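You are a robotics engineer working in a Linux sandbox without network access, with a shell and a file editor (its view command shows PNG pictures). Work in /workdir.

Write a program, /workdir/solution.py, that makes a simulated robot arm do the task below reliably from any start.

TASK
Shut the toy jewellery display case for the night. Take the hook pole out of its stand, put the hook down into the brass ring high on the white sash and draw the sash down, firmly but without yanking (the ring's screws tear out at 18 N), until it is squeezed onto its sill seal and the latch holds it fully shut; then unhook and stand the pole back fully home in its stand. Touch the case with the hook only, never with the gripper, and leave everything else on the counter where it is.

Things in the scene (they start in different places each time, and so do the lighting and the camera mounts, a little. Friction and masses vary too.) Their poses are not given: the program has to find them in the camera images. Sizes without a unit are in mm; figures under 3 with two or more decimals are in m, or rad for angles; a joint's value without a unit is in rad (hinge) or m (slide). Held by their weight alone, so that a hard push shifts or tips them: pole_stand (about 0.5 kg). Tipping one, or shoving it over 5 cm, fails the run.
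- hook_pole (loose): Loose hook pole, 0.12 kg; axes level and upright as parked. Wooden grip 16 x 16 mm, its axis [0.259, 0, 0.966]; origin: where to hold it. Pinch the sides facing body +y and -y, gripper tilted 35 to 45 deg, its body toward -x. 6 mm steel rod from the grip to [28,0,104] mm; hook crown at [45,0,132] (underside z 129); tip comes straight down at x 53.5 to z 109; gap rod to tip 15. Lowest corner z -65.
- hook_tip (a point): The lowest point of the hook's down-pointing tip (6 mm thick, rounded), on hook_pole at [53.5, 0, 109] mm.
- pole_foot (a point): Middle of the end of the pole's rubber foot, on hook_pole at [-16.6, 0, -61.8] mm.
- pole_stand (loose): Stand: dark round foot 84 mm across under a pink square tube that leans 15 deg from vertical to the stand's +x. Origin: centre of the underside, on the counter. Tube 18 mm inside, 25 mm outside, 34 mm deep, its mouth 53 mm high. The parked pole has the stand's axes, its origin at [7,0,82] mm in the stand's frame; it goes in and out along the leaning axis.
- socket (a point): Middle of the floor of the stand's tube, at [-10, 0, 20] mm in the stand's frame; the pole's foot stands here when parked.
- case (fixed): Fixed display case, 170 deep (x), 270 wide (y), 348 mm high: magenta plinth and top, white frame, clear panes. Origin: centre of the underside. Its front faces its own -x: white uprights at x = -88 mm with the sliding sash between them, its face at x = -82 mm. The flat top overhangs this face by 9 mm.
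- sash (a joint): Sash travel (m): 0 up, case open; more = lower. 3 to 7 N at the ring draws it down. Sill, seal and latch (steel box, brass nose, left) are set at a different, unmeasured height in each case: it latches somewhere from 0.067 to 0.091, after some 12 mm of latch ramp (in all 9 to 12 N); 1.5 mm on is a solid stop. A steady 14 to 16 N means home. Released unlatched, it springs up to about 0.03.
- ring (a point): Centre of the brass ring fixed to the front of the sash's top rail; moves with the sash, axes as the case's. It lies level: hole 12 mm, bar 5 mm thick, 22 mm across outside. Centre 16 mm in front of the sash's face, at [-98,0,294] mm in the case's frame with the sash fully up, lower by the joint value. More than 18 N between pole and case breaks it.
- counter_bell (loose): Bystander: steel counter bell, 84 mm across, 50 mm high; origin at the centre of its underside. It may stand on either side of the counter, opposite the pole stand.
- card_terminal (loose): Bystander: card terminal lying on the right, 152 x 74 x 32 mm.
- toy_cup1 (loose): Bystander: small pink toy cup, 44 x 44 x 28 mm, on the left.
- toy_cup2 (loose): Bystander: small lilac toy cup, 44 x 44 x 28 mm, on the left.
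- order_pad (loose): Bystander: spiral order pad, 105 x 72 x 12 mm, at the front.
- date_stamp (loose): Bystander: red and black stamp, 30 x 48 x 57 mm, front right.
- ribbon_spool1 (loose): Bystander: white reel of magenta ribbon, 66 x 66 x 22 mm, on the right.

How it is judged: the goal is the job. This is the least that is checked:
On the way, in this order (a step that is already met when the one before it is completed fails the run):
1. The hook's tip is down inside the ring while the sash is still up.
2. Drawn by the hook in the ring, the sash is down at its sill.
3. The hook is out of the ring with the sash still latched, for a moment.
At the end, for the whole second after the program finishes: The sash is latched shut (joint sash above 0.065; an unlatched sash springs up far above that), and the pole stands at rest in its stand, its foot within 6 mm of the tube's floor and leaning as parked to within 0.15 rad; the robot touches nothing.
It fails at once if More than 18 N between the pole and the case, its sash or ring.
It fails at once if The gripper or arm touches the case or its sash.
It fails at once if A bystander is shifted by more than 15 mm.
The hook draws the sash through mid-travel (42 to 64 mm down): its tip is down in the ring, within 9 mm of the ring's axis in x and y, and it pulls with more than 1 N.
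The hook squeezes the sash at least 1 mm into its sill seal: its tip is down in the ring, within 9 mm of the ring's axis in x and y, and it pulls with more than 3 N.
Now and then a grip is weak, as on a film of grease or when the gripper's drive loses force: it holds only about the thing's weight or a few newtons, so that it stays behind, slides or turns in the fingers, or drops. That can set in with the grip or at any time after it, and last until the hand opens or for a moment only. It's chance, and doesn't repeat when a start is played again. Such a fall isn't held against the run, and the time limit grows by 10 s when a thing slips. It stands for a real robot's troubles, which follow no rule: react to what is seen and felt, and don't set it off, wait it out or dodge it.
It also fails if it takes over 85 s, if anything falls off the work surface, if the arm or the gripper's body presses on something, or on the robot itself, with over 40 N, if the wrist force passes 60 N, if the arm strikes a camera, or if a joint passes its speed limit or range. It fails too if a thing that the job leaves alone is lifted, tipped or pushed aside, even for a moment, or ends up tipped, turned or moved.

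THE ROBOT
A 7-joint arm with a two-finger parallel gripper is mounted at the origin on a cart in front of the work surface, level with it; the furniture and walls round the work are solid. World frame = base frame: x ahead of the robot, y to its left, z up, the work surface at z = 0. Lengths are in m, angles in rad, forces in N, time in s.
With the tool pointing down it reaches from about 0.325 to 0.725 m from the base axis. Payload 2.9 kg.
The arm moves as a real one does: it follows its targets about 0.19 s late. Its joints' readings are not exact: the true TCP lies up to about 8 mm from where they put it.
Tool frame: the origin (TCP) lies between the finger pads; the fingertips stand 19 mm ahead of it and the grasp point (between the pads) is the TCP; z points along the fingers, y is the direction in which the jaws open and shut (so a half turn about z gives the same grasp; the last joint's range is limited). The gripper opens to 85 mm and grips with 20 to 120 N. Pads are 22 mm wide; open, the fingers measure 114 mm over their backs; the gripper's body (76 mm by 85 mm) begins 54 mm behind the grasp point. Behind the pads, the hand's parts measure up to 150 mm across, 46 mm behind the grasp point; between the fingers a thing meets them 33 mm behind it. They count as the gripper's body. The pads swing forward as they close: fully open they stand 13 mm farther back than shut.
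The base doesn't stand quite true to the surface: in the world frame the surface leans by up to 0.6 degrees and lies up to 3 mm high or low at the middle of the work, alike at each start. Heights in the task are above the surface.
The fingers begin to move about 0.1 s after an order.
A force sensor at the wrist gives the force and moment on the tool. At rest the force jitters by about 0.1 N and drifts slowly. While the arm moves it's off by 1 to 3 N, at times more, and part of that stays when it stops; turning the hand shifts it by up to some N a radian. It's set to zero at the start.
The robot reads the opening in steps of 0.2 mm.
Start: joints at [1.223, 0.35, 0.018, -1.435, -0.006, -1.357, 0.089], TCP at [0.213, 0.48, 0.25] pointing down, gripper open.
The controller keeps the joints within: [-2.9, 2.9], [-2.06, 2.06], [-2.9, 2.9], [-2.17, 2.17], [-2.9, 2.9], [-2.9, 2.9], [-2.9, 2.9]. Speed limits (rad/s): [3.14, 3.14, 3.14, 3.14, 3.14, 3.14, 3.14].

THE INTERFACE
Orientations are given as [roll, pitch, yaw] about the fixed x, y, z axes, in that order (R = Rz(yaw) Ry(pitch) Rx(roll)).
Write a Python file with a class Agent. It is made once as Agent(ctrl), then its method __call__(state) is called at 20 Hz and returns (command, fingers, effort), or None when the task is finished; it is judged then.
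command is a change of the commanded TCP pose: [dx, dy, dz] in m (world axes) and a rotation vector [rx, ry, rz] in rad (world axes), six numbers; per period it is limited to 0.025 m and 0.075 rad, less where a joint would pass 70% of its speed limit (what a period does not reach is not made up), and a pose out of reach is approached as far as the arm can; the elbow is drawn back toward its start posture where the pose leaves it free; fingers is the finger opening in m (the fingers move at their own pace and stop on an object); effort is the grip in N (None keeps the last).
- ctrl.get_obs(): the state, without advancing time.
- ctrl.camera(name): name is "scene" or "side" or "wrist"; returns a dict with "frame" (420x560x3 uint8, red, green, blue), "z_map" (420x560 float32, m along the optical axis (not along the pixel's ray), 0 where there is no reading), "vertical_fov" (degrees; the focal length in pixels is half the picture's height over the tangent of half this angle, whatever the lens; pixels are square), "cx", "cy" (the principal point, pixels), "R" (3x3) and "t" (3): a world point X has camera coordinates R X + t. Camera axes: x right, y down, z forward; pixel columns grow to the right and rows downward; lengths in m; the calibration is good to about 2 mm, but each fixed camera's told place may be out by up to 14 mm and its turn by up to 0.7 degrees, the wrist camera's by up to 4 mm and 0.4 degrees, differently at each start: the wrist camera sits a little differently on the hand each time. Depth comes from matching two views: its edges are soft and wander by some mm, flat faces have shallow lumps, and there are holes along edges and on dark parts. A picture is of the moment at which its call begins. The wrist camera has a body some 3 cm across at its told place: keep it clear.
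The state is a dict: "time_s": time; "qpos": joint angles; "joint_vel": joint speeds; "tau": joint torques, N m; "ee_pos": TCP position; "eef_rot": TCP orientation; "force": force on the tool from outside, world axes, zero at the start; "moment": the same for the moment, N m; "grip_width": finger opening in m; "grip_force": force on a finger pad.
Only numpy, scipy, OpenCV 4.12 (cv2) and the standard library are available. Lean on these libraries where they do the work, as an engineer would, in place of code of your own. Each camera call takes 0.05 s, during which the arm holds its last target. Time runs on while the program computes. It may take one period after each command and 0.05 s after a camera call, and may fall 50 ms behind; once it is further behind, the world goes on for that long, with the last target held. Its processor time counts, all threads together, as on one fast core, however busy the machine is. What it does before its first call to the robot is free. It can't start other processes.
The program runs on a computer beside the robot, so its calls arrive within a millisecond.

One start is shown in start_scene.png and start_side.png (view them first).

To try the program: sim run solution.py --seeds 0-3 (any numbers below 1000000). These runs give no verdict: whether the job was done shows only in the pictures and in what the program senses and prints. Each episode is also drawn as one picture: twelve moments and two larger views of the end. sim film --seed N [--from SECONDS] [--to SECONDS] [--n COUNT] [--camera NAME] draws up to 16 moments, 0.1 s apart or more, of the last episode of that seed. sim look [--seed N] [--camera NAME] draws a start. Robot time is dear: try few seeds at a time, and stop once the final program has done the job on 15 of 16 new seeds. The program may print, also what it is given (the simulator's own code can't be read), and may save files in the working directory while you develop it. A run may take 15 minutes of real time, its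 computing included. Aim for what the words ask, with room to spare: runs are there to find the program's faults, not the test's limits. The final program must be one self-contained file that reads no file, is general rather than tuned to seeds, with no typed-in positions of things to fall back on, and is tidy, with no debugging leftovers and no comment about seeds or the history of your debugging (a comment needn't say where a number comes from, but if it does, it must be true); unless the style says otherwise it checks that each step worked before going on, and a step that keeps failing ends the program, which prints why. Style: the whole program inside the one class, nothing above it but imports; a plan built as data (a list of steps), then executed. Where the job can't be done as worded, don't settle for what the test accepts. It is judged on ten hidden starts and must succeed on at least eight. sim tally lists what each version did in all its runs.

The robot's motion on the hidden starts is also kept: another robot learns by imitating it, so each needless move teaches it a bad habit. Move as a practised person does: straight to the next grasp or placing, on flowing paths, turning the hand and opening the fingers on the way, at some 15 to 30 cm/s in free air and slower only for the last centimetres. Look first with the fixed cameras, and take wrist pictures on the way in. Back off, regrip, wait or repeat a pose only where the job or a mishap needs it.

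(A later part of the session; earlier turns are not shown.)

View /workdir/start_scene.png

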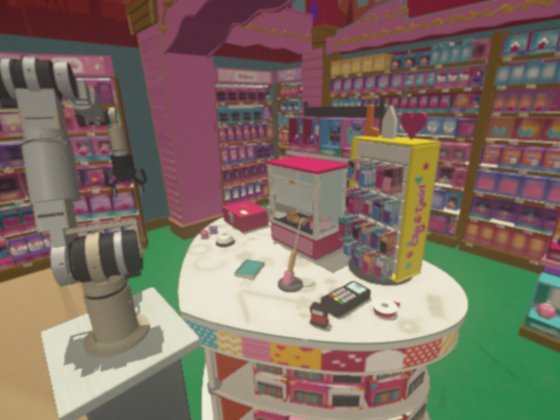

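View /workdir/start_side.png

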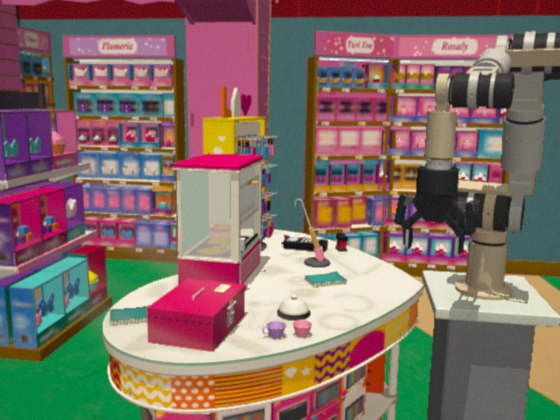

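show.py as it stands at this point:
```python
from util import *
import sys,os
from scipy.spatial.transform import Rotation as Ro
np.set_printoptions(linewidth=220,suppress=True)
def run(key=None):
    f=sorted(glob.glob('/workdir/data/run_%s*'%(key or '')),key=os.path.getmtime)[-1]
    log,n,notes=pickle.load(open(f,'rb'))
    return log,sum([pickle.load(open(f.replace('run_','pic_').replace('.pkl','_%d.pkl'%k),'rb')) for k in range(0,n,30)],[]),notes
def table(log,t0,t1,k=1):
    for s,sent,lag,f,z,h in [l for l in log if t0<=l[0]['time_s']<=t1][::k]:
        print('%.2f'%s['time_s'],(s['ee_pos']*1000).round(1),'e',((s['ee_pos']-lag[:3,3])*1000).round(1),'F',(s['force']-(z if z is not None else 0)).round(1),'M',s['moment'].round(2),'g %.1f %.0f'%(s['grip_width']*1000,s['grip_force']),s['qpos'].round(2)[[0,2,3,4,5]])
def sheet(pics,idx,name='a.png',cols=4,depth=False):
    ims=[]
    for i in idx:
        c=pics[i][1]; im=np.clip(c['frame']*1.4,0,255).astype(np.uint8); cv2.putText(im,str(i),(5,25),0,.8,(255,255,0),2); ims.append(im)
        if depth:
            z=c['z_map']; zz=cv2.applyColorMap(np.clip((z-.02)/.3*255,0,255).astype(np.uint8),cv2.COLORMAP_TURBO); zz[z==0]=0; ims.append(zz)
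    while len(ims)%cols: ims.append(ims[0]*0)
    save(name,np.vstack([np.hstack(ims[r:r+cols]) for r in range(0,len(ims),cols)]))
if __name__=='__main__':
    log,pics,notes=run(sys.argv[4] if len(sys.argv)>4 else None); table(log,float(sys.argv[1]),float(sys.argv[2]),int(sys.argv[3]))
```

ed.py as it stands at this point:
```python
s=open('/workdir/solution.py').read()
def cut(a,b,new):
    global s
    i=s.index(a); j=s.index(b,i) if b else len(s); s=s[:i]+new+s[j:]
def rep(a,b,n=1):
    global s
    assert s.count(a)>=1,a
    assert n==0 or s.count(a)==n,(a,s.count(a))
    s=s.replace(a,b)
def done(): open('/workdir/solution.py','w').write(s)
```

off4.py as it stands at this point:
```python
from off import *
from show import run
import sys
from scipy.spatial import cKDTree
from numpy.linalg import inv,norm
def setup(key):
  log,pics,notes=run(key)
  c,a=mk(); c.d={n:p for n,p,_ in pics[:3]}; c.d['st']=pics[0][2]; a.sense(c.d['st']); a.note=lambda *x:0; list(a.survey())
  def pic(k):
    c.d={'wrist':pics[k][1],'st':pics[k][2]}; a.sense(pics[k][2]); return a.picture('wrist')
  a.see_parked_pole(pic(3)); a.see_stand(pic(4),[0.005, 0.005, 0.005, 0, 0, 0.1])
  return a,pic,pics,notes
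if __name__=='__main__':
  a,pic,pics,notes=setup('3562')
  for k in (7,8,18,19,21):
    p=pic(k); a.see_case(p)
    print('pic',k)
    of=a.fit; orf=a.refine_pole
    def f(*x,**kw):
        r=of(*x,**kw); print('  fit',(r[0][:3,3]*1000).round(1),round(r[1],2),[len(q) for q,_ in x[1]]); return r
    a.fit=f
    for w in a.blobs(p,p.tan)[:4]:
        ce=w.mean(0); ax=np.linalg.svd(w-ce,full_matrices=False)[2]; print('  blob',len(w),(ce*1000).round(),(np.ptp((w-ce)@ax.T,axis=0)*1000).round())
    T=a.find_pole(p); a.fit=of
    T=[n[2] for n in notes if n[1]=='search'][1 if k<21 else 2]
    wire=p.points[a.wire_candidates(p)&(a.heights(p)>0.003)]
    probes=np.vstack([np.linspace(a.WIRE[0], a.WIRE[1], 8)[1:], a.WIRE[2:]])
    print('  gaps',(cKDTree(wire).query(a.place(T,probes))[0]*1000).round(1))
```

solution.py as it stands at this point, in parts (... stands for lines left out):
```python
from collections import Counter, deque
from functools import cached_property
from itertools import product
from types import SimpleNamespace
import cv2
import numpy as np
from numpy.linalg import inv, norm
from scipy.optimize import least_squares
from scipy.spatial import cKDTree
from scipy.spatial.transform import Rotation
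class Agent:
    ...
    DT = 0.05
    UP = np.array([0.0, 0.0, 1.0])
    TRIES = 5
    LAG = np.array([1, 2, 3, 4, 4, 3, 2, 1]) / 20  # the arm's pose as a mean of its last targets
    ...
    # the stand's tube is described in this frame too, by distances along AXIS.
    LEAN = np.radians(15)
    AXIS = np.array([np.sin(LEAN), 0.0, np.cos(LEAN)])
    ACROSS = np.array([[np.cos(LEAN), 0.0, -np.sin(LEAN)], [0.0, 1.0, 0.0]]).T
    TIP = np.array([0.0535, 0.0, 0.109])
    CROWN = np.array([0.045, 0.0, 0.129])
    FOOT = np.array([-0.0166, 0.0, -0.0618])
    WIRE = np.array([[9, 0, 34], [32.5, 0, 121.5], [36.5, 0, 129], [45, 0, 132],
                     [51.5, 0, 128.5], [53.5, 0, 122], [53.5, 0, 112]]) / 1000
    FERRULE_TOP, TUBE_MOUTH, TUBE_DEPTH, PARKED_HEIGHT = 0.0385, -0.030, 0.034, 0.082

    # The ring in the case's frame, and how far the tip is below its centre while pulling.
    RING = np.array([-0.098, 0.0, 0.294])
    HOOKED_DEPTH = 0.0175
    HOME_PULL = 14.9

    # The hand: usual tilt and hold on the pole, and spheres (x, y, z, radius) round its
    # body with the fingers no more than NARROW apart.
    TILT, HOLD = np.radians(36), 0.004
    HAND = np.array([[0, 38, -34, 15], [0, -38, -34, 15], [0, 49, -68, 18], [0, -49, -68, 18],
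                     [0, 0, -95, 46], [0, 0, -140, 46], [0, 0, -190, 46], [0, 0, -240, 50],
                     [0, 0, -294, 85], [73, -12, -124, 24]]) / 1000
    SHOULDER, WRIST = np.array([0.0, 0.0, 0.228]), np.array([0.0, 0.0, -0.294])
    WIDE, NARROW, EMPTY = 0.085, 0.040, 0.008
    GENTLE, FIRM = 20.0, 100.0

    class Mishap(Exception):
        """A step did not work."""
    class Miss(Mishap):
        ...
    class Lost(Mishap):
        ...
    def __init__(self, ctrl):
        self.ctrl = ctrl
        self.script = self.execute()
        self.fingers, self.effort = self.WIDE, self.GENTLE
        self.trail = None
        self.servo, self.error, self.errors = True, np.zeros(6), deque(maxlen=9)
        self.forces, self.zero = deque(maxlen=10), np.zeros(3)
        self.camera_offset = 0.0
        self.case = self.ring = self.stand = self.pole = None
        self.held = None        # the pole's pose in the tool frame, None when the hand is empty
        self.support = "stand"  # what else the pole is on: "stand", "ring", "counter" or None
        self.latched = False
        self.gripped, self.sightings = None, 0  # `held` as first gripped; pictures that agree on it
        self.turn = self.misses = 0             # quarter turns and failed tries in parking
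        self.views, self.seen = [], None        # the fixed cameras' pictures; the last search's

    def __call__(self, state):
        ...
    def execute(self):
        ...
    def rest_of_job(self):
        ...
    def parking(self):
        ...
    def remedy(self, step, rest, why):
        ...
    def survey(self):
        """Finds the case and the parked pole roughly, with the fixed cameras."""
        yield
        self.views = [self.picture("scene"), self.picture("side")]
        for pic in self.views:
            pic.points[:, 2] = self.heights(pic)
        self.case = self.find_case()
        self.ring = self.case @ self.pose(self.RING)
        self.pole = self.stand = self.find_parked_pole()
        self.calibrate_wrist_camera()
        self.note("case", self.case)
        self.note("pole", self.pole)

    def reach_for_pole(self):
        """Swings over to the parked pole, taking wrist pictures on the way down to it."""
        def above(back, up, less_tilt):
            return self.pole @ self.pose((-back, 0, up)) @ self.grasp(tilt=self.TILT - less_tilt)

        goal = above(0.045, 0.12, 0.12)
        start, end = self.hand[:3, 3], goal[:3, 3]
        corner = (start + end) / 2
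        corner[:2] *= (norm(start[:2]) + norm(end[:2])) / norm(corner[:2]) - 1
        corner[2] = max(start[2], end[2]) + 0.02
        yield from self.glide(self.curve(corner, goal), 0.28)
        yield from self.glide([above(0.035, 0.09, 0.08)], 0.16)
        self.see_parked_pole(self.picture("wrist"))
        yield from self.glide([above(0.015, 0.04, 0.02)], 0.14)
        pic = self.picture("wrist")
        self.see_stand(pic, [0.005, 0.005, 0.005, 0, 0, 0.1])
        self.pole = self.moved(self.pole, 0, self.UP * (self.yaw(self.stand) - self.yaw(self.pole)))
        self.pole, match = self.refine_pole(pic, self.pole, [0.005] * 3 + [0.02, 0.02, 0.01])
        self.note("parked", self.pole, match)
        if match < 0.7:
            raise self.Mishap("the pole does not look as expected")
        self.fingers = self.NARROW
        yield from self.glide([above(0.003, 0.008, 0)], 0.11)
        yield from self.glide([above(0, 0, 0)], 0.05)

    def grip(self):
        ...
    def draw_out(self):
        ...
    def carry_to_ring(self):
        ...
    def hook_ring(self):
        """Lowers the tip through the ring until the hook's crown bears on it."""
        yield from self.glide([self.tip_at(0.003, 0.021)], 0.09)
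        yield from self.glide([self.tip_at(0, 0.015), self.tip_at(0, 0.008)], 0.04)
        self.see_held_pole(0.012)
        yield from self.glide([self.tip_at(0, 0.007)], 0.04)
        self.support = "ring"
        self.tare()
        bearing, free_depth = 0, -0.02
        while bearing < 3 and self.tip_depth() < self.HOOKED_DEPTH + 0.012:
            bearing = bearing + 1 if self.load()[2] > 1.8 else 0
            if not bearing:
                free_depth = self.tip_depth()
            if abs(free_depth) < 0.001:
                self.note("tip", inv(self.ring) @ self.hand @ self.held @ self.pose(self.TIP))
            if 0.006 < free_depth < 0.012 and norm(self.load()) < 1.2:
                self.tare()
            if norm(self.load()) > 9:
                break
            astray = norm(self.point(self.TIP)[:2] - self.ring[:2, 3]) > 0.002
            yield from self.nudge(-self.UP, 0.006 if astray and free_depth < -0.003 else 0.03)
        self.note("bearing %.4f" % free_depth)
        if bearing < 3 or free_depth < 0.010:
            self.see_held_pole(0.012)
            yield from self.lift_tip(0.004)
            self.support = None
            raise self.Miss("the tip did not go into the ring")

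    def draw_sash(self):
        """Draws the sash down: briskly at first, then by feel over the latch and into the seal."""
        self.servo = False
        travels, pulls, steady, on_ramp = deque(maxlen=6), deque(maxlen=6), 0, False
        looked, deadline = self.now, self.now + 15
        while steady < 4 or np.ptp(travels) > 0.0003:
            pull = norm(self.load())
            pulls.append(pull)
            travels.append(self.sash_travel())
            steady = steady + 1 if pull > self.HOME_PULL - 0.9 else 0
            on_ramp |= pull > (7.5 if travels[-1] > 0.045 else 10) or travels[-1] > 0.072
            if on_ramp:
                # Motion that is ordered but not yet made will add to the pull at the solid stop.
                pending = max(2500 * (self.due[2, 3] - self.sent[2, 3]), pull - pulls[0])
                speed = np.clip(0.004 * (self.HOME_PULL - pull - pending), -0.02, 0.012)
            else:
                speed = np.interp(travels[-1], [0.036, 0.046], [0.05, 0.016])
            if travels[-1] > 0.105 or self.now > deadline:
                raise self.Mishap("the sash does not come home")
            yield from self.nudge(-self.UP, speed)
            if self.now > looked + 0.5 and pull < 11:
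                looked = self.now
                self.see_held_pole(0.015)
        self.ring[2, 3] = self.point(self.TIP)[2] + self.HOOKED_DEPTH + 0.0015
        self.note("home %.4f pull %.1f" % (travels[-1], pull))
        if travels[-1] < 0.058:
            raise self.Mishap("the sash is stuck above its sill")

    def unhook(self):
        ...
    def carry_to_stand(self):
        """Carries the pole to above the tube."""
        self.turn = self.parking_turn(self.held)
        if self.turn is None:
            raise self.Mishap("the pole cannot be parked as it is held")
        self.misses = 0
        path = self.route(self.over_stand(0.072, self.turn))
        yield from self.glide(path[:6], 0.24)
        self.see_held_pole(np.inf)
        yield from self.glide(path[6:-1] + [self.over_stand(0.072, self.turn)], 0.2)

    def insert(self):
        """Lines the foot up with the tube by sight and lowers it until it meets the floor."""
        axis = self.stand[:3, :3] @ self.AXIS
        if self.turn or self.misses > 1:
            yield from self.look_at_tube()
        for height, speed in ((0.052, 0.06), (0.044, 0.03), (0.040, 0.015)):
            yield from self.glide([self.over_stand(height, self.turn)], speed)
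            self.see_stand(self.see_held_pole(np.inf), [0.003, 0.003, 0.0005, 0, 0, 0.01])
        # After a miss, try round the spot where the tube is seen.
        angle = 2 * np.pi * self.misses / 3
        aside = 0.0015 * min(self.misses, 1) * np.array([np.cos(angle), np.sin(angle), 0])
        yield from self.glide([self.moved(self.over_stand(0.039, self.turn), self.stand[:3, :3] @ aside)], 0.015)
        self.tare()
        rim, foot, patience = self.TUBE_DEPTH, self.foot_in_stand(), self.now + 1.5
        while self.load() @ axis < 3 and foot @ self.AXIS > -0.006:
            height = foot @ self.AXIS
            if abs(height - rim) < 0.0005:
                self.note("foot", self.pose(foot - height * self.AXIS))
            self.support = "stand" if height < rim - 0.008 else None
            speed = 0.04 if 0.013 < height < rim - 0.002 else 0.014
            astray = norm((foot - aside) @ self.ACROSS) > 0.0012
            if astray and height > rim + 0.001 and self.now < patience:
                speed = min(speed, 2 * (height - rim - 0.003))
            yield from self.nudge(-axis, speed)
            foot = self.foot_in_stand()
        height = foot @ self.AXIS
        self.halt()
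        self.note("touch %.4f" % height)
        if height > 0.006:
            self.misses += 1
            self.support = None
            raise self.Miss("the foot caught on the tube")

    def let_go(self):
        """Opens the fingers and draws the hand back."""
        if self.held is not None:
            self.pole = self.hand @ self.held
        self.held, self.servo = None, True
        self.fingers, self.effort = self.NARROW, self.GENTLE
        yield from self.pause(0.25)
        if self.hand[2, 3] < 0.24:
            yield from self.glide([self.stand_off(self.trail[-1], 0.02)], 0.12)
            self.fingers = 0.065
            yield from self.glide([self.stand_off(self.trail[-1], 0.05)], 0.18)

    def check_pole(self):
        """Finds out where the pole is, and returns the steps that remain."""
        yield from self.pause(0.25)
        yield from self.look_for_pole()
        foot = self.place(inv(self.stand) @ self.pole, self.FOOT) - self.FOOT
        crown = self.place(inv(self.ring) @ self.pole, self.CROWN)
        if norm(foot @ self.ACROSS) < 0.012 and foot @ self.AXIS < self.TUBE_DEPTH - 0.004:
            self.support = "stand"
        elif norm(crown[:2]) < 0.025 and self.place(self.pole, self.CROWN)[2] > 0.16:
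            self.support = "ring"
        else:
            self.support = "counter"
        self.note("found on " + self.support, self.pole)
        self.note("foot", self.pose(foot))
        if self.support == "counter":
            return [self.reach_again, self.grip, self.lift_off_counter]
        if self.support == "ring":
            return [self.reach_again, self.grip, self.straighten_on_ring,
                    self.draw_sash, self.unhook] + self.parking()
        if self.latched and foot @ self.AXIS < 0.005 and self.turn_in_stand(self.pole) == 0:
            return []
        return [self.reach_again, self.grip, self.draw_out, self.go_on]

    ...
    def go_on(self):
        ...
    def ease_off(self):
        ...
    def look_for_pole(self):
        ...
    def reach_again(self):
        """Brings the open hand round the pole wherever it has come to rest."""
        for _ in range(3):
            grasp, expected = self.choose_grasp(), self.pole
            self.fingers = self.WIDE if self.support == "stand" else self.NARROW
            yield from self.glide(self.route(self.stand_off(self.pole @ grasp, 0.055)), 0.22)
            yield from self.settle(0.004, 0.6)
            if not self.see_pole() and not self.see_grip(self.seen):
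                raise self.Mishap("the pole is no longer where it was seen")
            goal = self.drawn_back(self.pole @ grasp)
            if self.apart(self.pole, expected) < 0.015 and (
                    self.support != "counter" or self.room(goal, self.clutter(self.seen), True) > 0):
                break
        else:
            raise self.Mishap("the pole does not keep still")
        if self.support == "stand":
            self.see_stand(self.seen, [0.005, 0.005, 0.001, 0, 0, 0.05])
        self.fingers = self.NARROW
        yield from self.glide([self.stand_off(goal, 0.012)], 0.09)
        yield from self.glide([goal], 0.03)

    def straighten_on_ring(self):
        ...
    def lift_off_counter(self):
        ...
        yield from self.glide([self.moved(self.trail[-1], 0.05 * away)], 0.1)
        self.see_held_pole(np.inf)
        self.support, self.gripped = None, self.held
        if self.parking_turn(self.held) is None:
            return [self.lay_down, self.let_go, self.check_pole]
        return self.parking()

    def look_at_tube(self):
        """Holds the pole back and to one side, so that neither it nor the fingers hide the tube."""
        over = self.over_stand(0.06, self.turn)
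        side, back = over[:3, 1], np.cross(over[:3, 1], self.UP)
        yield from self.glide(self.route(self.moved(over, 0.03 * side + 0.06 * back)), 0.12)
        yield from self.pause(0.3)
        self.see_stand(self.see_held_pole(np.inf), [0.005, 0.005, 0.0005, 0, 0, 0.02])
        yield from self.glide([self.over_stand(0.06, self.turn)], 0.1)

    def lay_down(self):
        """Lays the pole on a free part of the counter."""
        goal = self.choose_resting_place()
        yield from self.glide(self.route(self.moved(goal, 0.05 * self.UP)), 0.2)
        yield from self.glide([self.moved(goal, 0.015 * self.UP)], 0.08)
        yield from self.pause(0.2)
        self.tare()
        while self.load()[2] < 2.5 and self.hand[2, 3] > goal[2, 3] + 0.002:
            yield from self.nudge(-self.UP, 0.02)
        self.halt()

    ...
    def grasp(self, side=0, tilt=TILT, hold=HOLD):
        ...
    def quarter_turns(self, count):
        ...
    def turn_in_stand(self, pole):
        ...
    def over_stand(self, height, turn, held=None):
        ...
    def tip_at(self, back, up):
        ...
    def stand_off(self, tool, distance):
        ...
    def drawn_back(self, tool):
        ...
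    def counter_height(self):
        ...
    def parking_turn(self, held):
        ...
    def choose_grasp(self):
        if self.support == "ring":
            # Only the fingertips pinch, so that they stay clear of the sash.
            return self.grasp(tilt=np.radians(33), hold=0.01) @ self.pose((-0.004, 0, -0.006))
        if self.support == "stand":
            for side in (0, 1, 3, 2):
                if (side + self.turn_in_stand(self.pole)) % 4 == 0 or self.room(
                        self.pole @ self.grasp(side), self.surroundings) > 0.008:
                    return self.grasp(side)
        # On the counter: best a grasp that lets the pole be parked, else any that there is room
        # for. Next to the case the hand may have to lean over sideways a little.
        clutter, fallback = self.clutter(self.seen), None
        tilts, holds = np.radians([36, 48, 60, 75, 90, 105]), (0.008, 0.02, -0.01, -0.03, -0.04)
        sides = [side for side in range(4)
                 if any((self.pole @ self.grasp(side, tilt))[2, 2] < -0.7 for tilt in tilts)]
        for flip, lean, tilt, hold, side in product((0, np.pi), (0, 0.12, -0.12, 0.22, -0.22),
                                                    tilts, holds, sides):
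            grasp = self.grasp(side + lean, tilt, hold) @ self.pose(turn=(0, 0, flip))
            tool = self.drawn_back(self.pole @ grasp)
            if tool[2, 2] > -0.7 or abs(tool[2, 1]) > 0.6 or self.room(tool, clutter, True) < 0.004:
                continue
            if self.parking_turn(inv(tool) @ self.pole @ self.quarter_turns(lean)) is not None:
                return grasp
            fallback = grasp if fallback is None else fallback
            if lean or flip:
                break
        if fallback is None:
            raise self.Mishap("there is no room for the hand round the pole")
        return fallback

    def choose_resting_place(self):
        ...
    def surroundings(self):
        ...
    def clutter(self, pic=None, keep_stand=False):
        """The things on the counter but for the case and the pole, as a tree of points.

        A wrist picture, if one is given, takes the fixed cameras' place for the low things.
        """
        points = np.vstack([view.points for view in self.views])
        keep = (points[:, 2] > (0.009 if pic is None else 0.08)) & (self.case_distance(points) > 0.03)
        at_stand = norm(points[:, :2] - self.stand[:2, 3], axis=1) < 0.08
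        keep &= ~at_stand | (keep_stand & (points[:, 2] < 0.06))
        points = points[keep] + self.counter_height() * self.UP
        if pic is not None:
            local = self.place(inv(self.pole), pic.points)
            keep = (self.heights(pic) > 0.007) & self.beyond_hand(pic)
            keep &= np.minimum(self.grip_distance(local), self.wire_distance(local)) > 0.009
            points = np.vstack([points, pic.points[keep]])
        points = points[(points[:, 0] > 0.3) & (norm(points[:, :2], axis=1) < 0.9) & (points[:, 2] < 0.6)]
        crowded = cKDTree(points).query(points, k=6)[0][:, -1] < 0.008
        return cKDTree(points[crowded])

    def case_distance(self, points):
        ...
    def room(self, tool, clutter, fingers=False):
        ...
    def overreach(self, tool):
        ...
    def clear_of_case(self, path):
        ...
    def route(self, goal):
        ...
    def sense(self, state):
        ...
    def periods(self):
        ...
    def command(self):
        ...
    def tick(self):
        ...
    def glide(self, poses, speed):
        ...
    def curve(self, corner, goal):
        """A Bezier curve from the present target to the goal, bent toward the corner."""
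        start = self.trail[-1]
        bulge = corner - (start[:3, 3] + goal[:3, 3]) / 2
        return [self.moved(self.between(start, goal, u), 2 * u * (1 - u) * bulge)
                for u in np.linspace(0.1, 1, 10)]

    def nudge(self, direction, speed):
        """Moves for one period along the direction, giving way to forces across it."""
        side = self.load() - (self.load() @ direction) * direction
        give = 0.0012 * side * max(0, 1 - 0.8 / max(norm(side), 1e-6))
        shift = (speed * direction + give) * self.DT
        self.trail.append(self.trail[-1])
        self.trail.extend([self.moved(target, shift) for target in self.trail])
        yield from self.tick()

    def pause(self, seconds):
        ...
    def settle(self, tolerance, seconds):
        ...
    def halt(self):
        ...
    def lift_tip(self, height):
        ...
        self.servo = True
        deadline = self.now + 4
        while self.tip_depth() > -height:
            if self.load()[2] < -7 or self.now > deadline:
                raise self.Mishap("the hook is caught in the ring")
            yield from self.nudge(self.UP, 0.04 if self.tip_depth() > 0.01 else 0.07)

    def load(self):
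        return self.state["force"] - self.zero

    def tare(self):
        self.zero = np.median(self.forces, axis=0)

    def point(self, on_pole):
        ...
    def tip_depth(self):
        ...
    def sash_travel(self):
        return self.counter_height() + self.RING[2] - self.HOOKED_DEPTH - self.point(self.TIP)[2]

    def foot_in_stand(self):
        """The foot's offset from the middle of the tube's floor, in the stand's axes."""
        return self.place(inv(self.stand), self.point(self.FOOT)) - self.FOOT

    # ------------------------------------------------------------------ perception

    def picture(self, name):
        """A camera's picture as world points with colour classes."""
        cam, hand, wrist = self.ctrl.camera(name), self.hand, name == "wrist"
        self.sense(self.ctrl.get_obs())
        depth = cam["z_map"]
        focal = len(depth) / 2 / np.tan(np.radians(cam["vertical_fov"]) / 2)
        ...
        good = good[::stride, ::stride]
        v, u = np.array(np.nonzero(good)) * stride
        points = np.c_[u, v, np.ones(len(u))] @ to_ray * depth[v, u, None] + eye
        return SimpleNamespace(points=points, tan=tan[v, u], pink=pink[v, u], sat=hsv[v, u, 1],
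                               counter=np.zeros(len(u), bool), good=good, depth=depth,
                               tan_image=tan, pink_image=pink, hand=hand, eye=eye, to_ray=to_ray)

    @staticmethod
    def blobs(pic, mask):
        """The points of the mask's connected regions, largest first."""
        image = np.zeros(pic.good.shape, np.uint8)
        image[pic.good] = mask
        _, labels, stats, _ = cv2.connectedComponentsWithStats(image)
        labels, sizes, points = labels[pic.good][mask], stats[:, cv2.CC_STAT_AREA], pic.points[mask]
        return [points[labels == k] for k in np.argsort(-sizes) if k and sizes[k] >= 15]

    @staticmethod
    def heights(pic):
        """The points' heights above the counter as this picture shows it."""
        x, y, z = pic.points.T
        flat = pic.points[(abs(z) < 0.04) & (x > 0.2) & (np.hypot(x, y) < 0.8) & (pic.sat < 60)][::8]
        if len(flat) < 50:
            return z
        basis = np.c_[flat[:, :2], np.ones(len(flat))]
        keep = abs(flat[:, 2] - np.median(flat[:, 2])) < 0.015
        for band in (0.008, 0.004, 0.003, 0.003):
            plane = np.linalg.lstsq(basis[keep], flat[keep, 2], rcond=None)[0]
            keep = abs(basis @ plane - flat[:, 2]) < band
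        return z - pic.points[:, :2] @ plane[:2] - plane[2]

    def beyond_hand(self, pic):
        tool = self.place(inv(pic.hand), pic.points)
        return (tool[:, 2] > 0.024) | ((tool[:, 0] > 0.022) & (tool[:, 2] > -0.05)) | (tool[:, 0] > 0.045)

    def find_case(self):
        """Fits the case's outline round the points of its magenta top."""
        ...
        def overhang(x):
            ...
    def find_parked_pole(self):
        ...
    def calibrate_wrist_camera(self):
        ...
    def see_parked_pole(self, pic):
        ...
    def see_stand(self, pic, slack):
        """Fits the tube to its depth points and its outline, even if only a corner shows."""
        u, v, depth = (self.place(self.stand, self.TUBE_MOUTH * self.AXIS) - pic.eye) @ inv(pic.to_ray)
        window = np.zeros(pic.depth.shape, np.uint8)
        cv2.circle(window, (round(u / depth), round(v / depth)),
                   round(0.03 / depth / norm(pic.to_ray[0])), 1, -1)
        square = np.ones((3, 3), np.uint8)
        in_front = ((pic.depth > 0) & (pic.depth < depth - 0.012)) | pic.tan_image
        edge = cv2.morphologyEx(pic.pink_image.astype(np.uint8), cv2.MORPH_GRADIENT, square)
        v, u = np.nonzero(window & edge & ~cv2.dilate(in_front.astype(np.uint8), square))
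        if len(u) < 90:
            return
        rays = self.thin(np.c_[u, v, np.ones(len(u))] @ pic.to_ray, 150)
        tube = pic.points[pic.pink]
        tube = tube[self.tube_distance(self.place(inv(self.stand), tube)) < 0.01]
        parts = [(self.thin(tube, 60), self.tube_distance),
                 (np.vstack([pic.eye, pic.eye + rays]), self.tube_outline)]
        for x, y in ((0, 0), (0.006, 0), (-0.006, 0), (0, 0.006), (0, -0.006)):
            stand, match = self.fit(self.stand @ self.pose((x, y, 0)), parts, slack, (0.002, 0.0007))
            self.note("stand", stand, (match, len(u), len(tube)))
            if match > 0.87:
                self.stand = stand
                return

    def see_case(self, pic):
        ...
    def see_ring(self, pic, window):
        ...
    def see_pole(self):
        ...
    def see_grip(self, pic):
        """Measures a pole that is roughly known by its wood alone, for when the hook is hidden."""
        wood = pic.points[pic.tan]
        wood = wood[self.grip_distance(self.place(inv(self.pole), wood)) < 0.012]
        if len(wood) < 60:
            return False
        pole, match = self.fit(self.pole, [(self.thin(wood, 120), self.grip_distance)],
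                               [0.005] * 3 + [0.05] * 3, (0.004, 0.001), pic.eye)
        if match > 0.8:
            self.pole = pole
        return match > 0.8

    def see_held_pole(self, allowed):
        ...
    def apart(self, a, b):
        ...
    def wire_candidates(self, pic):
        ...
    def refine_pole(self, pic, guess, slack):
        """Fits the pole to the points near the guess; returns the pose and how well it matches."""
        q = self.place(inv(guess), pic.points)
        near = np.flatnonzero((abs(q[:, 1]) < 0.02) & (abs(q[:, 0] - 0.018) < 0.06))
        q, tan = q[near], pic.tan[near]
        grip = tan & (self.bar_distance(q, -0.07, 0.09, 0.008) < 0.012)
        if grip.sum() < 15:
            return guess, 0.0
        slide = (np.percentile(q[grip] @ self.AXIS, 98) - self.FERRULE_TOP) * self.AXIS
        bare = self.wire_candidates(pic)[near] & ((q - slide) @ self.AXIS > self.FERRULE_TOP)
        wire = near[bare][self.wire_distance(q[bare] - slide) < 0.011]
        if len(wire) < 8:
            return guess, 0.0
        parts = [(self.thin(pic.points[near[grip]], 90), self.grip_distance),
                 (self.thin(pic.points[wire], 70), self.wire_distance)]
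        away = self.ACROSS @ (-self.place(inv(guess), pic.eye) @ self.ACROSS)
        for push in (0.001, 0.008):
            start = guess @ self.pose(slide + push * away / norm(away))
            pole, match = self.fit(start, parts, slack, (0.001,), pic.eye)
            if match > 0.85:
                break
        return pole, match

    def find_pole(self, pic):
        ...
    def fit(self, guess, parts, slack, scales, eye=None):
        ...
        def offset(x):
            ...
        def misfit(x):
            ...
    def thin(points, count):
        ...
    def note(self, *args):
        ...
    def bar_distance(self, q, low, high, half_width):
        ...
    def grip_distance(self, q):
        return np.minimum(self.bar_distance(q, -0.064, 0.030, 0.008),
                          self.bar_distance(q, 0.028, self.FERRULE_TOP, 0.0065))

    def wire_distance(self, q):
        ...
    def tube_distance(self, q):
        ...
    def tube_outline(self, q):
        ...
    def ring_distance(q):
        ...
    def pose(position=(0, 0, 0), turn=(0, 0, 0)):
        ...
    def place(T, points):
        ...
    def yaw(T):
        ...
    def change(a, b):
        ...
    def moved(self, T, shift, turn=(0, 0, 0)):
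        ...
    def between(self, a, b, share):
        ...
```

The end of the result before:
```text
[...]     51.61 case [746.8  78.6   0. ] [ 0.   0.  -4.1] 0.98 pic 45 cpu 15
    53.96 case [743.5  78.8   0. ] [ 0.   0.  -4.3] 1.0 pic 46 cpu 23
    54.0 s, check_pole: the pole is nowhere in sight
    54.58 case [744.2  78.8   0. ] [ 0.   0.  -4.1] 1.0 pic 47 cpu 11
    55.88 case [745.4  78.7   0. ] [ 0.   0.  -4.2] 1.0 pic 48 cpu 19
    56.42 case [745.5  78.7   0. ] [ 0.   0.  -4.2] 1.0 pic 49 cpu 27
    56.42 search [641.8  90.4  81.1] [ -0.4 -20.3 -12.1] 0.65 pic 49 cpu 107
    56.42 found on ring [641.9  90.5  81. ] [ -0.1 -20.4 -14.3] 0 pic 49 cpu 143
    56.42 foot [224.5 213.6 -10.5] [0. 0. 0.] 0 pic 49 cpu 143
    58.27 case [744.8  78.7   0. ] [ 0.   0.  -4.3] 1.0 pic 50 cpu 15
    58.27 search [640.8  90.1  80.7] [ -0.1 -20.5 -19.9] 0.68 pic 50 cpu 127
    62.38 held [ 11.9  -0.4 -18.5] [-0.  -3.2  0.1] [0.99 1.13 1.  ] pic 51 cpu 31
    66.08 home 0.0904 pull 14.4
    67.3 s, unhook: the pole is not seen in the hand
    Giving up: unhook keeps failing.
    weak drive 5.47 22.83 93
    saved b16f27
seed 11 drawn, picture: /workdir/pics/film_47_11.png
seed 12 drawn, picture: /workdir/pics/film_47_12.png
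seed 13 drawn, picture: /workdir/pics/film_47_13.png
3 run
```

```bash
cd /workdir && sim film --seed 11 --from 16.2 --to 29.5 --n 16 --camera wrist; python3 - <<'EOF'
from show import *
log,pics,notes=run('b16f'); sheet(pics,[4,9,18,26],'a.png')
EOF
```

View /workdir/pics/part_4_11.png

View /workdir/a.png

```text
picture: /workdir/pics/part_4_11.png
```

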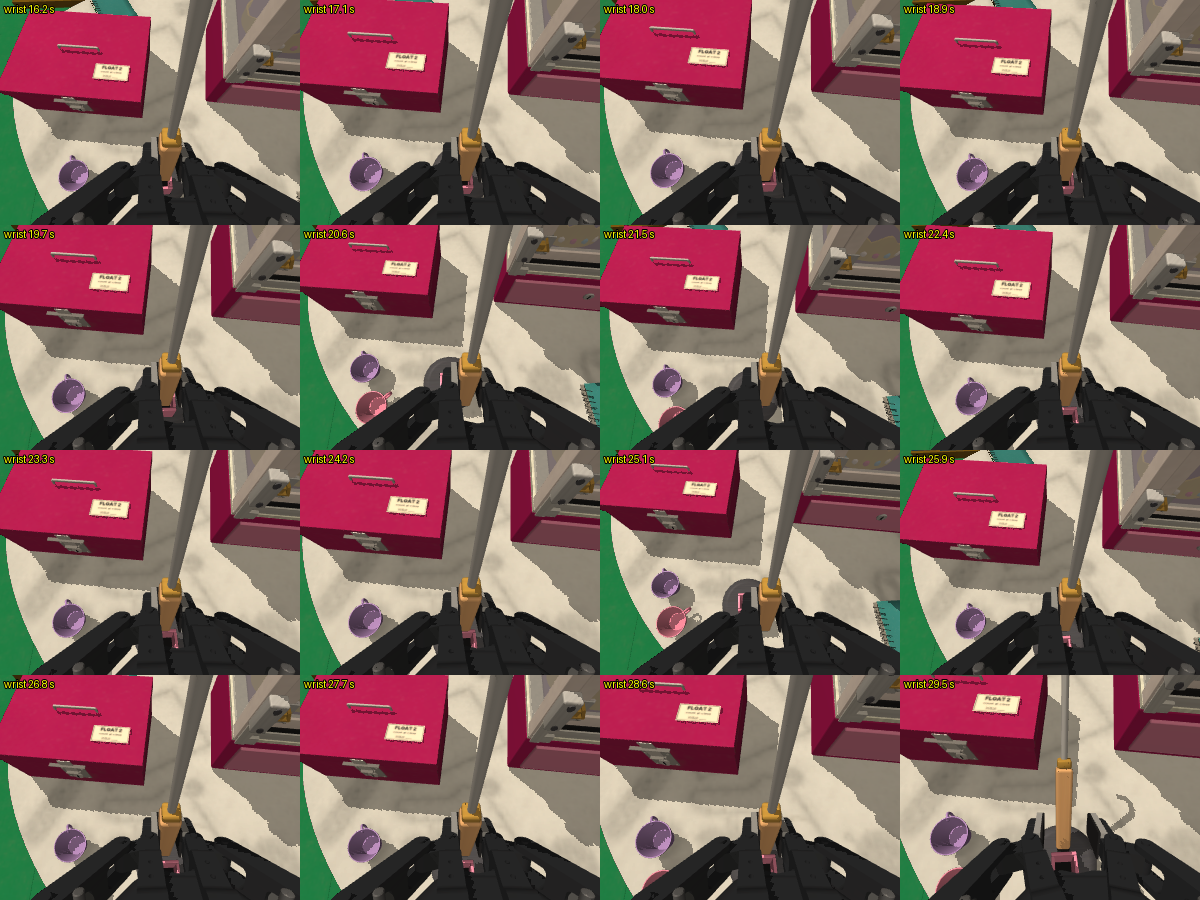

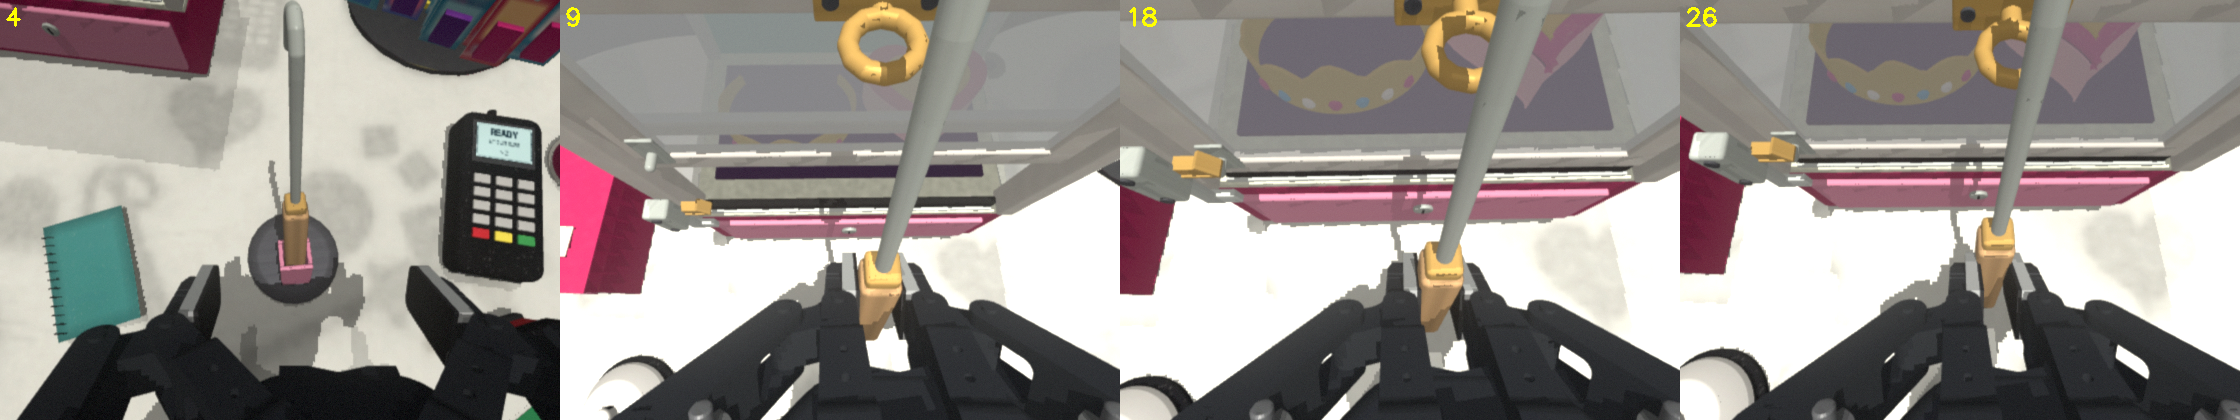

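```bash
cd /workdir && cat > off10.py <<'EOF'
from off4 import *
for key in ('3562','30f6','124f','2046','3998','6286','7f12','cf4a','f31b','b16f'):
  a,pic,pics,notes=setup(key)
  p=pic(4); a.pole=a.moved(a.pole,0,a.UP*(a.yaw(a.stand)-a.yaw(a.pole))); T,m=a.refine_pole(p,a.pole,[.005]*3+[.02,.02,.01])
  q=a.place(inv(T),p.points); s=q@a.AXIS; ac=q@a.ACROSS
  hook=(a.wire_distance(q)<.005)&(q[:,2]>.12)
  top=p.tan&(abs(ac).max(1)<.0055)&(s>.033)&(s<.05)
  sh=p.tan&(abs(ac).max(1)>.007)&(abs(ac).max(1)<.009)&(s>.02)&(s<.05)
  foot=a.place(inv(a.stand)@T,a.FOOT)-a.FOOT
  qs=a.place(inv(a.stand),p.points); rim=p.pink&(abs(qs@a.ACROSS).max(1)>.0095)&(abs(qs@a.ACROSS).max(1)<.012)&(qs@a.AXIS>-.04)
  print(key,'hook top z %.1f (135)'%(np.percentile(q[hook,2],90)*1e3),'ferrule %.1f'%(np.median(s[top])*1e3),'shoulder %.1f'%(np.percentile(s[sh],90)*1e3),'foot in stand',(np.r_[foot@a.ACROSS,foot@a.AXIS]*1e3).round(1),'rim %.1f %.1f'%tuple(np.percentile(qs[rim]@a.AXIS,[50,85])*1e3), 'counter %.1f'%((np.median((p.points[:,2]-a.heights(p))[norm(qs[:,:2],axis=1)<.05])-a.counter_height())*1e3))
EOF
python3 off10.py
```

```text
3562 hook top z 132.9 (135) ferrule 38.9 shoulder 29.7 foot in stand [-1.1 -1.8  3. ] rim -30.1 -29.3 counter 0.2
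30f6 hook top z 132.2 (135) ferrule 38.5 shoulder 30.2 foot in stand [ 0.4 -0.7  3.2] rim -30.0 -29.3 counter 0.4
124f hook top z 133.2 (135) ferrule 39.1 shoulder 29.9 foot in stand [ 1.9 -1.   1.3] rim -32.3 -30.7 counter -1.5
2046 hook top z 132.2 (135) ferrule 38.4 shoulder 29.7 foot in stand [-0.9  0.1  3.6] rim -29.8 -29.1 counter 0.6
3998 hook top z 132.9 (135) ferrule 38.5 shoulder 29.8 foot in stand [ 2.4 -2.6 -0.7] rim -34.1 -33.4 counter -4.2
6286 hook top z 133.0 (135) ferrule 39.0 shoulder 35.2 foot in stand [-0.1  1.5  3.1] rim -30.3 -28.8 counter 0.7
7f12 hook top z 133.0 (135) ferrule 38.6 shoulder 30.0 foot in stand [ 0.4 -1.6  3.2] rim -30.4 -29.4 counter -0.2
cf4a hook top z 133.3 (135) ferrule 39.2 shoulder 29.7 foot in stand [1.  1.8 2.7] rim -30.6 -29.8 counter -0.0
f31b hook top z 132.9 (135) ferrule 38.9 shoulder 30.5 foot in stand [0.4 2.3 3.6] rim -30.3 -29.1 counter 0.8
b16f hook top z 132.2 (135) ferrule 38.4 shoulder 29.0 foot in stand [2.3 2.1 3.2] rim -31.8 -30.0 counter -0.6
```

```bash
cd /workdir && cat > e9.py <<'EOF'
from ed import *
rep("PARKED_HEIGHT = 0.0385, -0.030","PARKED_HEIGHT = 0.041, -0.030")
rep("np.array([[9, 0, 34], [32.5","np.array([[10, 0, 37], [32.5")
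rep("self.bar_distance(q, -0.064, 0.030, 0.008)","self.bar_distance(q, -0.064, 0.0325, 0.008)")
rep("self.bar_distance(q, 0.028, self.FERRULE_TOP, 0.0065)","self.bar_distance(q, 0.030, self.FERRULE_TOP, 0.0065)")
rep("TILT, HOLD = np.radians(36), 0.004","TILT, HOLD = np.radians(36), 0.006")
rep("self.grasp(tilt=np.radians(33), hold=0.01)","self.grasp(tilt=np.radians(33), hold=0.012)")
rep("[0, 0, -294, 85]","[0, 0, -294, 72]")
rep("if 0.006 < free_depth < 0.012 and","if 0.008 < free_depth < 0.014 and")
rep("        if travels[-1] < 0.058:","        if travels[-1] < 0.06:")
rep('''        grip = tan & (self.bar_distance(q, -0.07, 0.09, 0.008) < 0.012)
''','''        # Wood that has slid up stays on the pole's line; the brass ring may be close beside it.
        grip = tan & ((self.grip_distance(q) < 0.012) | (self.bar_distance(q, 0, 0.08, 0.008) < 0.004))
''')
rep("self.bar_distance(q, -0.07, 0.09, 0.008)","",0) if False else None
# the stand's height comes from the counter
cut('''    @staticmethod
    def heights(pic):''','    def beyond_hand','''    @staticmethod
    def heights(pic, points):
        """The points' heights above the counter as this picture shows it."""
        x, y, z = pic.points.T
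        flat = pic.points[(abs(z) < 0.04) & (x > 0.2) & (np.hypot(x, y) < 0.8) & (pic.sat < 60)][::8]
        if len(flat) < 50:
            return points[..., 2]
        basis = np.c_[flat[:, :2], np.ones(len(flat))]
        keep = abs(flat[:, 2] - np.median(flat[:, 2])) < 0.015
        for band in (0.008, 0.004, 0.003, 0.003):
            plane = np.linalg.lstsq(basis[keep], flat[keep, 2], rcond=None)[0]
            keep = abs(basis @ plane - flat[:, 2]) < band
        return points[..., 2] - points[..., :2] @ plane[:2] - plane[2]

''')
rep("self.heights(pic)","self.heights(pic, pic.points)",0)
rep('''        """Fits the tube to its depth points and its outline, even if only a corner shows."""
''','''        """Fits the tube to its depth points and its outline, even if only a corner shows.

        Its height is taken from the counter round it; `slack` is for x and y, and for yaw.
        """
        rise = self.PARKED_HEIGHT - self.heights(pic, self.stand[:3, 3])
        self.stand = self.moved(self.stand, rise * self.UP)
''')
rep('''            stand, match = self.fit(self.stand @ self.pose((x, y, 0)), parts, slack, (0.002, 0.0007))
''','''            stand, match = self.fit(self.stand @ self.pose((x, y, 0)), parts,
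                                    [slack[0], slack[0], 0, 0, 0, slack[1]], (0.002, 0.0007))
''')
rep("if match > 0.87:","if match > 0.8:")
rep("self.see_stand(pic, [0.005, 0.005, 0.005, 0, 0, 0.1])","self.see_stand(pic, (0.005, 0.1))")
rep("self.see_stand(self.seen, [0.005, 0.005, 0.001, 0, 0, 0.05])","self.see_stand(self.seen, (0.005, 0.05))")
cut('    def insert(self):','    def let_go(self):','''    def insert(self):
        """Lines the foot up with the tube by sight and lowers it until it meets the floor."""
        if self.turn or self.missed:
            yield from self.look_at_tube()
        for height, speed in ((0.050, 0.06), (0.042, 0.03), (0.038, 0.015)):
            yield from self.glide([self.over_stand(height, self.turn)], speed)
            self.see_stand(self.see_held_pole(np.inf), (0.003, 0.01))
        yield from self.glide([self.over_stand(0.037, self.turn)], 0.015)
        self.tare()
        # The narrow foot may catch on the rim, and after it the wood's shoulder.
        for _ in range(3):
            yield from self.lower_foot()
            if self.foot_height() < 0.005:
                return
            if not (yield from self.feel_for_tube()):
                break
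        yield from self.glide([self.over_stand(0.055, self.turn)], 0.05)
        self.support, self.missed = None, True
        raise self.Miss("the foot does not go into the tube")

''')
rep("        self.misses = 0\n","        self.missed = False\n")
rep("self.turn = self.misses = 0             # quarter turns and failed tries in parking","self.turn, self.missed = 0, False       # for parking: quarter turns; a try has failed")
cut('    def look_at_tube(self):','    def lay_down','''    def look_at_tube(self):
        """Holds the pole back and to one side, so that neither it nor the fingers hide the tube."""
        over = self.over_stand(0.06, self.turn)
        side, back = over[:3, 1], np.cross(over[:3, 1], self.UP)
        yield from self.glide([over, self.moved(over, 0.045 * side + 0.07 * back)], 0.14)
        yield from self.settle(0.005, 0.6)
        self.see_stand(self.see_held_pole(np.inf), (0.005, 0.02))
        yield from self.glide([self.over_stand(0.06, self.turn)], 0.12)

''')
rep('''    def load(self):''','''    def lower_foot(self):
        """Lowers the pole along the tube until something stops it."""
        axis, rim, patience = self.stand[:3, :3] @ self.AXIS, self.TUBE_DEPTH, self.now + 1.0
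        while self.load() @ axis < 3 and self.foot_height() > -0.007:
            height = self.foot_height()
            if abs(height - rim) < 0.0005:
                self.note("foot", self.pose(self.foot_in_stand() - height * self.AXIS))
            self.support = "stand" if height < rim - 0.01 else None
            speed = 0.04 if 0.011 < height < rim - 0.006 else 0.014
            astray = norm(self.foot_in_stand() @ self.ACROSS) > 0.0015
            if astray and height > rim and self.now < patience:
                speed = min(speed, 2 * (height - rim - 0.001))
            yield from self.nudge(-axis, speed)
        self.note("touch %.4f" % self.foot_height())
        self.halt()

    def feel_for_tube(self):
        """Circles the caught foot under light pressure; returns whether it has dropped in."""
        axis, across = self.stand[:3, :3] @ self.AXIS, self.stand[:3, :3] @ self.ACROSS
        caught, last = self.foot_height(), np.zeros(3)
        for t in np.arange(self.DT, 3.5, self.DT):
            radius = min(0.008 * t, 0.002 + 0.001 * t)
            spot = across @ [np.cos(2 * np.pi * t), np.sin(2 * np.pi * t)] * radius
            speed = np.clip(0.006 * (2.5 - self.load() @ axis), -0.01, 0.012)
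            yield from self.nudge(-axis, speed, spot - last)
            last = spot
            if self.foot_height() < caught - 0.002:
                self.trail.extend([self.moved(self.hand, -0.002 * axis)] * self.trail.maxlen)
                self.note("dropped in %.2f" % t)
                return True
        return False

    def load(self):''')
rep('''    def nudge(self, direction, speed):''','''    def nudge(self, direction, speed, sway=0):''')
rep("shift = (speed * direction + give) * self.DT","shift = (speed * direction + give) * self.DT + sway")
rep('''    # ------------------------------------------------------------------ perception
''','''    def foot_height(self):
        return self.foot_in_stand() @ self.AXIS

    # ------------------------------------------------------------------ perception
''')
rep("foot @ self.AXIS < 0.005 and self.turn_in_stand","foot @ self.AXIS < 0.004 and self.turn_in_stand")
cut('''            for side in (0, 1, 3, 2):
                if (side''','        # On the counter: best','''            turn = self.turn_in_stand(self.pole)
            if turn == 0 or self.room(self.pole @ self.grasp(), self.surroundings) > 0.008:
                return self.grasp()
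            for side in (1, 3):
                if (self.room(self.pole @ self.grasp(side), self.surroundings) > 0.008
                        and self.parking_turn(inv(self.grasp(side))) not in (turn, None)):
                    return self.grasp(side)
            raise self.Mishap("there is no room to turn the pole the right way round")
''')
done()
EOF
python3 e9.py; sed -i 's/a.see_stand(pic(4),\[0.005, 0.005, 0.005, 0, 0, 0.1\])/a.see_stand(pic(4),(0.005,0.1))/' off4.py; sed -i 's/a.heights(p))/a.heights(p,p.points))/' off10.py; python3 off10.py; cat > off11.py <<'EOF'
from off4 import *
for key in ('3562','124f','2046','3998','6286','7f12','cf4a','f31b'):
  a,pic,pics,notes=setup(key); print(key,(a.stand[:3,3]*1000).round(1),'%.1f'%np.degrees(a.yaw(a.stand)))
  old={n[4]:n[2] for n in notes if n[1]=='stand' and n[4]>4}
  for k in sorted(old):
    out=[]; a.note=lambda n,T,s: out.append(np.round(s,2))
    p=pic(k); t=time.process_time(); a.see_stand(p,(0.003,0.01))
    d=a.place(inv(a.stand)@old[k],a.TUBE_MOUTH*a.AXIS)-a.TUBE_MOUTH*a.AXIS
    print('   ',k,(a.stand[:3,3]*1000).round(1),'old-new across',(d@a.ACROSS*1000).round(1),out[-1:],len(out),'%.0f ms'%((time.process_time()-t)*1e3))
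a,pic,pics,notes=setup('b16f'); log,_,_=run('b16f')
for k in (8,9,17,18,26,34,41):
    p=pic(k); t=pics[k][2]['time_s']; h=[l[5] for l in log if l[0]['time_s']<t and l[5] is not None][-1]
    T,m=a.refine_pole(p,p.hand@h,[.005]*3+[.04]*3); print(k,round(m,2),((inv(p.hand@h)@T)[:3,3]*1000).round(1))
EOF
python3 off11.py
```

```text
3562 hook top z 134.5 (135) ferrule 40.7 shoulder 31.6 foot in stand [-1.  -2.   0.7] rim -30.5 -29.8 counter -0.2
30f6 hook top z 134.7 (135) ferrule 40.7 shoulder 30.6 foot in stand [-0.   1.   0.5] rim -31.0 -30.0 counter -0.2
124f hook top z 134.7 (135) ferrule 40.7 shoulder 31.6 foot in stand [ 1.3 -1.4  0.9] rim -30.9 -29.5 counter -0.1
2046 hook top z 134.2 (135) ferrule 40.7 shoulder 32.2 foot in stand [-1.  -1.6  0.4] rim -30.7 -30.0 counter -0.2
3998 hook top z 134.8 (135) ferrule 40.7 shoulder 31.6 foot in stand [ 1.8 -0.4  1.2] rim -30.6 -29.7 counter -0.1
6286 hook top z 134.7 (135) ferrule 40.9 shoulder 37.0 foot in stand [1.7 0.1 0.7] rim -30.7 -29.2 counter -0.3
7f12 hook top z 134.4 (135) ferrule 40.1 shoulder 31.5 foot in stand [ 0.5 -2.2  1.4] rim -30.7 -29.7 counter -0.4
cf4a hook top z 134.6 (135) ferrule 40.7 shoulder 31.1 foot in stand [1.4 1.4 0.9] rim -30.7 -30.0 counter -0.3
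f31b hook top z 134.9 (135) ferrule 41.0 shoulder 31.5 foot in stand [1.6 0.9 0.9] rim -31.2 -30.1 counter -0.1
b16f hook top z 134.4 (135) ferrule 40.7 shoulder 31.1 foot in stand [-0.2  1.4  0.7] rim -30.6 -30.0 counter -0.0
3562 [469.3 269.3  85.7] -13.2
    28 [468.  269.6  85. ] old-new across [ 0.1 -0.9] [array([  1., 112.,  19.])] 1 23 ms
    29 [467.5 269.   84.9] old-new across [ 0.3 -0.2] [array([  0.94, 139.  ,  34.  ])] 1 26 ms
    30 [467.3 268.9  84.9] old-new across [ 0.2 -0. ] [array([  0.93, 139.  ,  40.  ])] 1 19 ms
    32 [470.8 266.4  86.3] old-new across [0.4 0. ] [array([  0.96, 305.  , 176.  ])] 1 33 ms
    46 [470.8 266.4  84.2] old-new across [-0.   2.5] [] 0 4 ms
    47 [467.8 269.7  84.1] old-new across [-0.2  0.3] [array([  0.99, 122.  ,  30.  ])] 1 32 ms
    48 [467.5 269.7  84.1] old-new across [-0.3  0.2] [array([  0.98, 113.  ,  35.  ])] 1 21 ms
    49 [466.5 269.7  84.2] old-new across [0.2 0.1] [array([ 0.99, 98.  , 41.  ])] 1 22 ms
    50 [467.5 269.5  84.3] old-new across [0.  0.1] [array([  0.99, 113.  ,  36.  ])] 1 27 ms
    51 [467.5 269.5  84.3] old-new across [-0.   0.1] [array([  0.99, 137.  ,  57.  ])] 1 24 ms
124f [471.  272.9  85.2] -6.8
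    7 [470.4 273.4  84.7] old-new across [-0.3 -0. ] [array([  0.91, 319.  , 154.  ])] 1 30 ms
    37 [477.7 267.7  85.2] old-new across [-0.1 -0.1] [array([  0.92, 212.  ,  89.  ])] 1 40 ms
    38 [477.8 267.2  85.1] old-new across [0.  0.1] [array([  0.96, 210.  ,  65.  ])] 1 27 ms
    39 [477.9 267.2  85.1] old-new across [0. 0.] [array([  0.97, 161.  ,  65.  ])] 1 23 ms
    40 [476.9 267.1  85.1] old-new across [0.1 0.1] [array([  0.99, 109.  ,  41.  ])] 1 23 ms
    41 [475.6 266.9  85.2] old-new across [0.1 0.2] [array([  0.99, 120.  ,  40.  ])] 1 24 ms
    42 [475.3 266.9  85.1] old-new across [0.2 0.3] [array([ 0.99, 97.  , 30.  ])] 1 16 ms
2046 [507.4 253.   88.3] 9.4
    7 [506.6 253.7  87.9] old-new across [0.1 0.1] [array([  0.99, 299.  , 175.  ])] 1 31 ms
    23 [506.6 253.7  87.7] old-new across [1.6 1.2] [] 0 4 ms
    24 [507.4 255.   87.6] old-new across [0.4 0.2] [array([  0.99, 128.  ,  36.  ])] 1 25 ms
    25 [508.2 254.9  87.5] old-new across [0.  0.1] [array([  0.96, 132.  ,  53.  ])] 1 31 ms
3998 [ 485.6 -157.1   87.9] -6.1
    23 [ 486.4 -158.    88. ] old-new across [-0.8  0.3] [array([  0.92, 145.  ,  42.  ])] 1 29 ms
    24 [ 486.  -157.9   88. ] old-new across [-0.3  0.3] [array([  0.99, 147.  ,  41.  ])] 1 23 ms
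    25 [ 486.5 -158.    88. ] old-new across [-0.3  0.2] [array([  0.97, 155.  ,  52.  ])] 1 25 ms
6286 [ 485.9 -183.8   88. ] 1.2
    19 [ 488.1 -186.1   85.7] old-new across [0.1 0.1] [array([  0.98, 182.  , 125.  ])] 1 24 ms
    20 [ 488.  -186.    85.6] old-new across [0.1 0.1] [array([  0.99, 181.  , 155.  ])] 1 21 ms
    21 [ 488.  -186.    85.7] old-new across [0.2 0.2] [array([  0.95, 156.  , 171.  ])] 1 23 ms
    24 [ 486.3 -183.    88. ] old-new across [-0.1 -0.1] [array([  0.97, 293.  , 162.  ])] 1 39 ms
    40 [ 487.3 -183.    87.8] old-new across [ 0.1 -0.2] [array([  1., 179.,  64.])] 1 29 ms
    41 [ 487.6 -183.1   87.8] old-new across [ 0.1 -0.1] [array([  0.99, 158.  ,  57.  ])] 1 23 ms
    42 [ 487.5 -183.3   87.7] old-new across [ 0.1 -0.1] [array([  0.99, 196.  ,  97.  ])] 1 30 ms
7f12 [ 503.7 -166.2   85.5] -9.8
    12 [ 505.5 -167.2   84.1] old-new across [-0.   0.3] [array([  0.98, 175.  ,  38.  ])] 1 25 ms
    13 [ 505.4 -167.1   84.1] old-new across [-0.   0.2] [array([  0.96, 147.  ,  44.  ])] 1 20 ms
    14 [ 505.2 -167.2   84.1] old-new across [0.1 0.1] [array([  0.98, 134.  ,  37.  ])] 1 19 ms
    16 [ 503.3 -163.7   85.5] old-new across [ 0.1 -0. ] [array([  0.97, 293.  , 159.  ])] 1 44 ms
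    30 [ 504.4 -164.1   85.1] old-new across [0.  0.2] [array([ 0.99, 99.  , 38.  ])] 1 31 ms
    31 [ 504.6 -164.    85.2] old-new across [0.1 0.1] [array([  0.98, 143.  ,  48.  ])] 1 20 ms
    32 [ 504.6 -164.1   85.2] old-new across [0.1 0.1] [array([  0.99, 183.  ,  84.  ])] 1 21 ms
cf4a [ 499.1 -201.5   85.4] -4.5
    24 [ 500.6 -200.4   85.3] old-new across [0.  0.1] [array([  0.99, 143.  ,  41.  ])] 1 31 ms
    25 [ 500.5 -200.6   85.2] old-new across [0.1 0.1] [array([  0.99, 156.  ,  49.  ])] 1 18 ms
    26 [ 500.6 -200.6   85.2] old-new across [-0.  0.] [array([  0.98, 163.  ,  75.  ])] 1 23 ms
f31b [ 473.9 -183.2   89.2] 1.1
    23 [ 473.9 -183.2   89. ] old-new across [1.9 2.4] [] 0 4 ms
    24 [ 474.4 -180.9   89.1] old-new across [0.4 0.1] [array([  1., 111.,  28.])] 1 21 ms
    25 [ 474.8 -181.1   89. ] old-new across [0.4 0.1] [array([  0.99, 162.  ,  59.  ])] 1 23 ms
8 0.99 [-0.7 -0.2 -2.9]
9 0.99 [-0.6 -0.2 -2.9]
17 0.99 [-0.7  0.8 -2.8]
18 0.99 [-0.6 -0.1 -2.3]
26 1.0 [-0.7 -0.3 -2.6]
34 0.99 [-0.7 -0.1 -2.4]
41 0.99 [-0.7 -0.2 -2.2]
```

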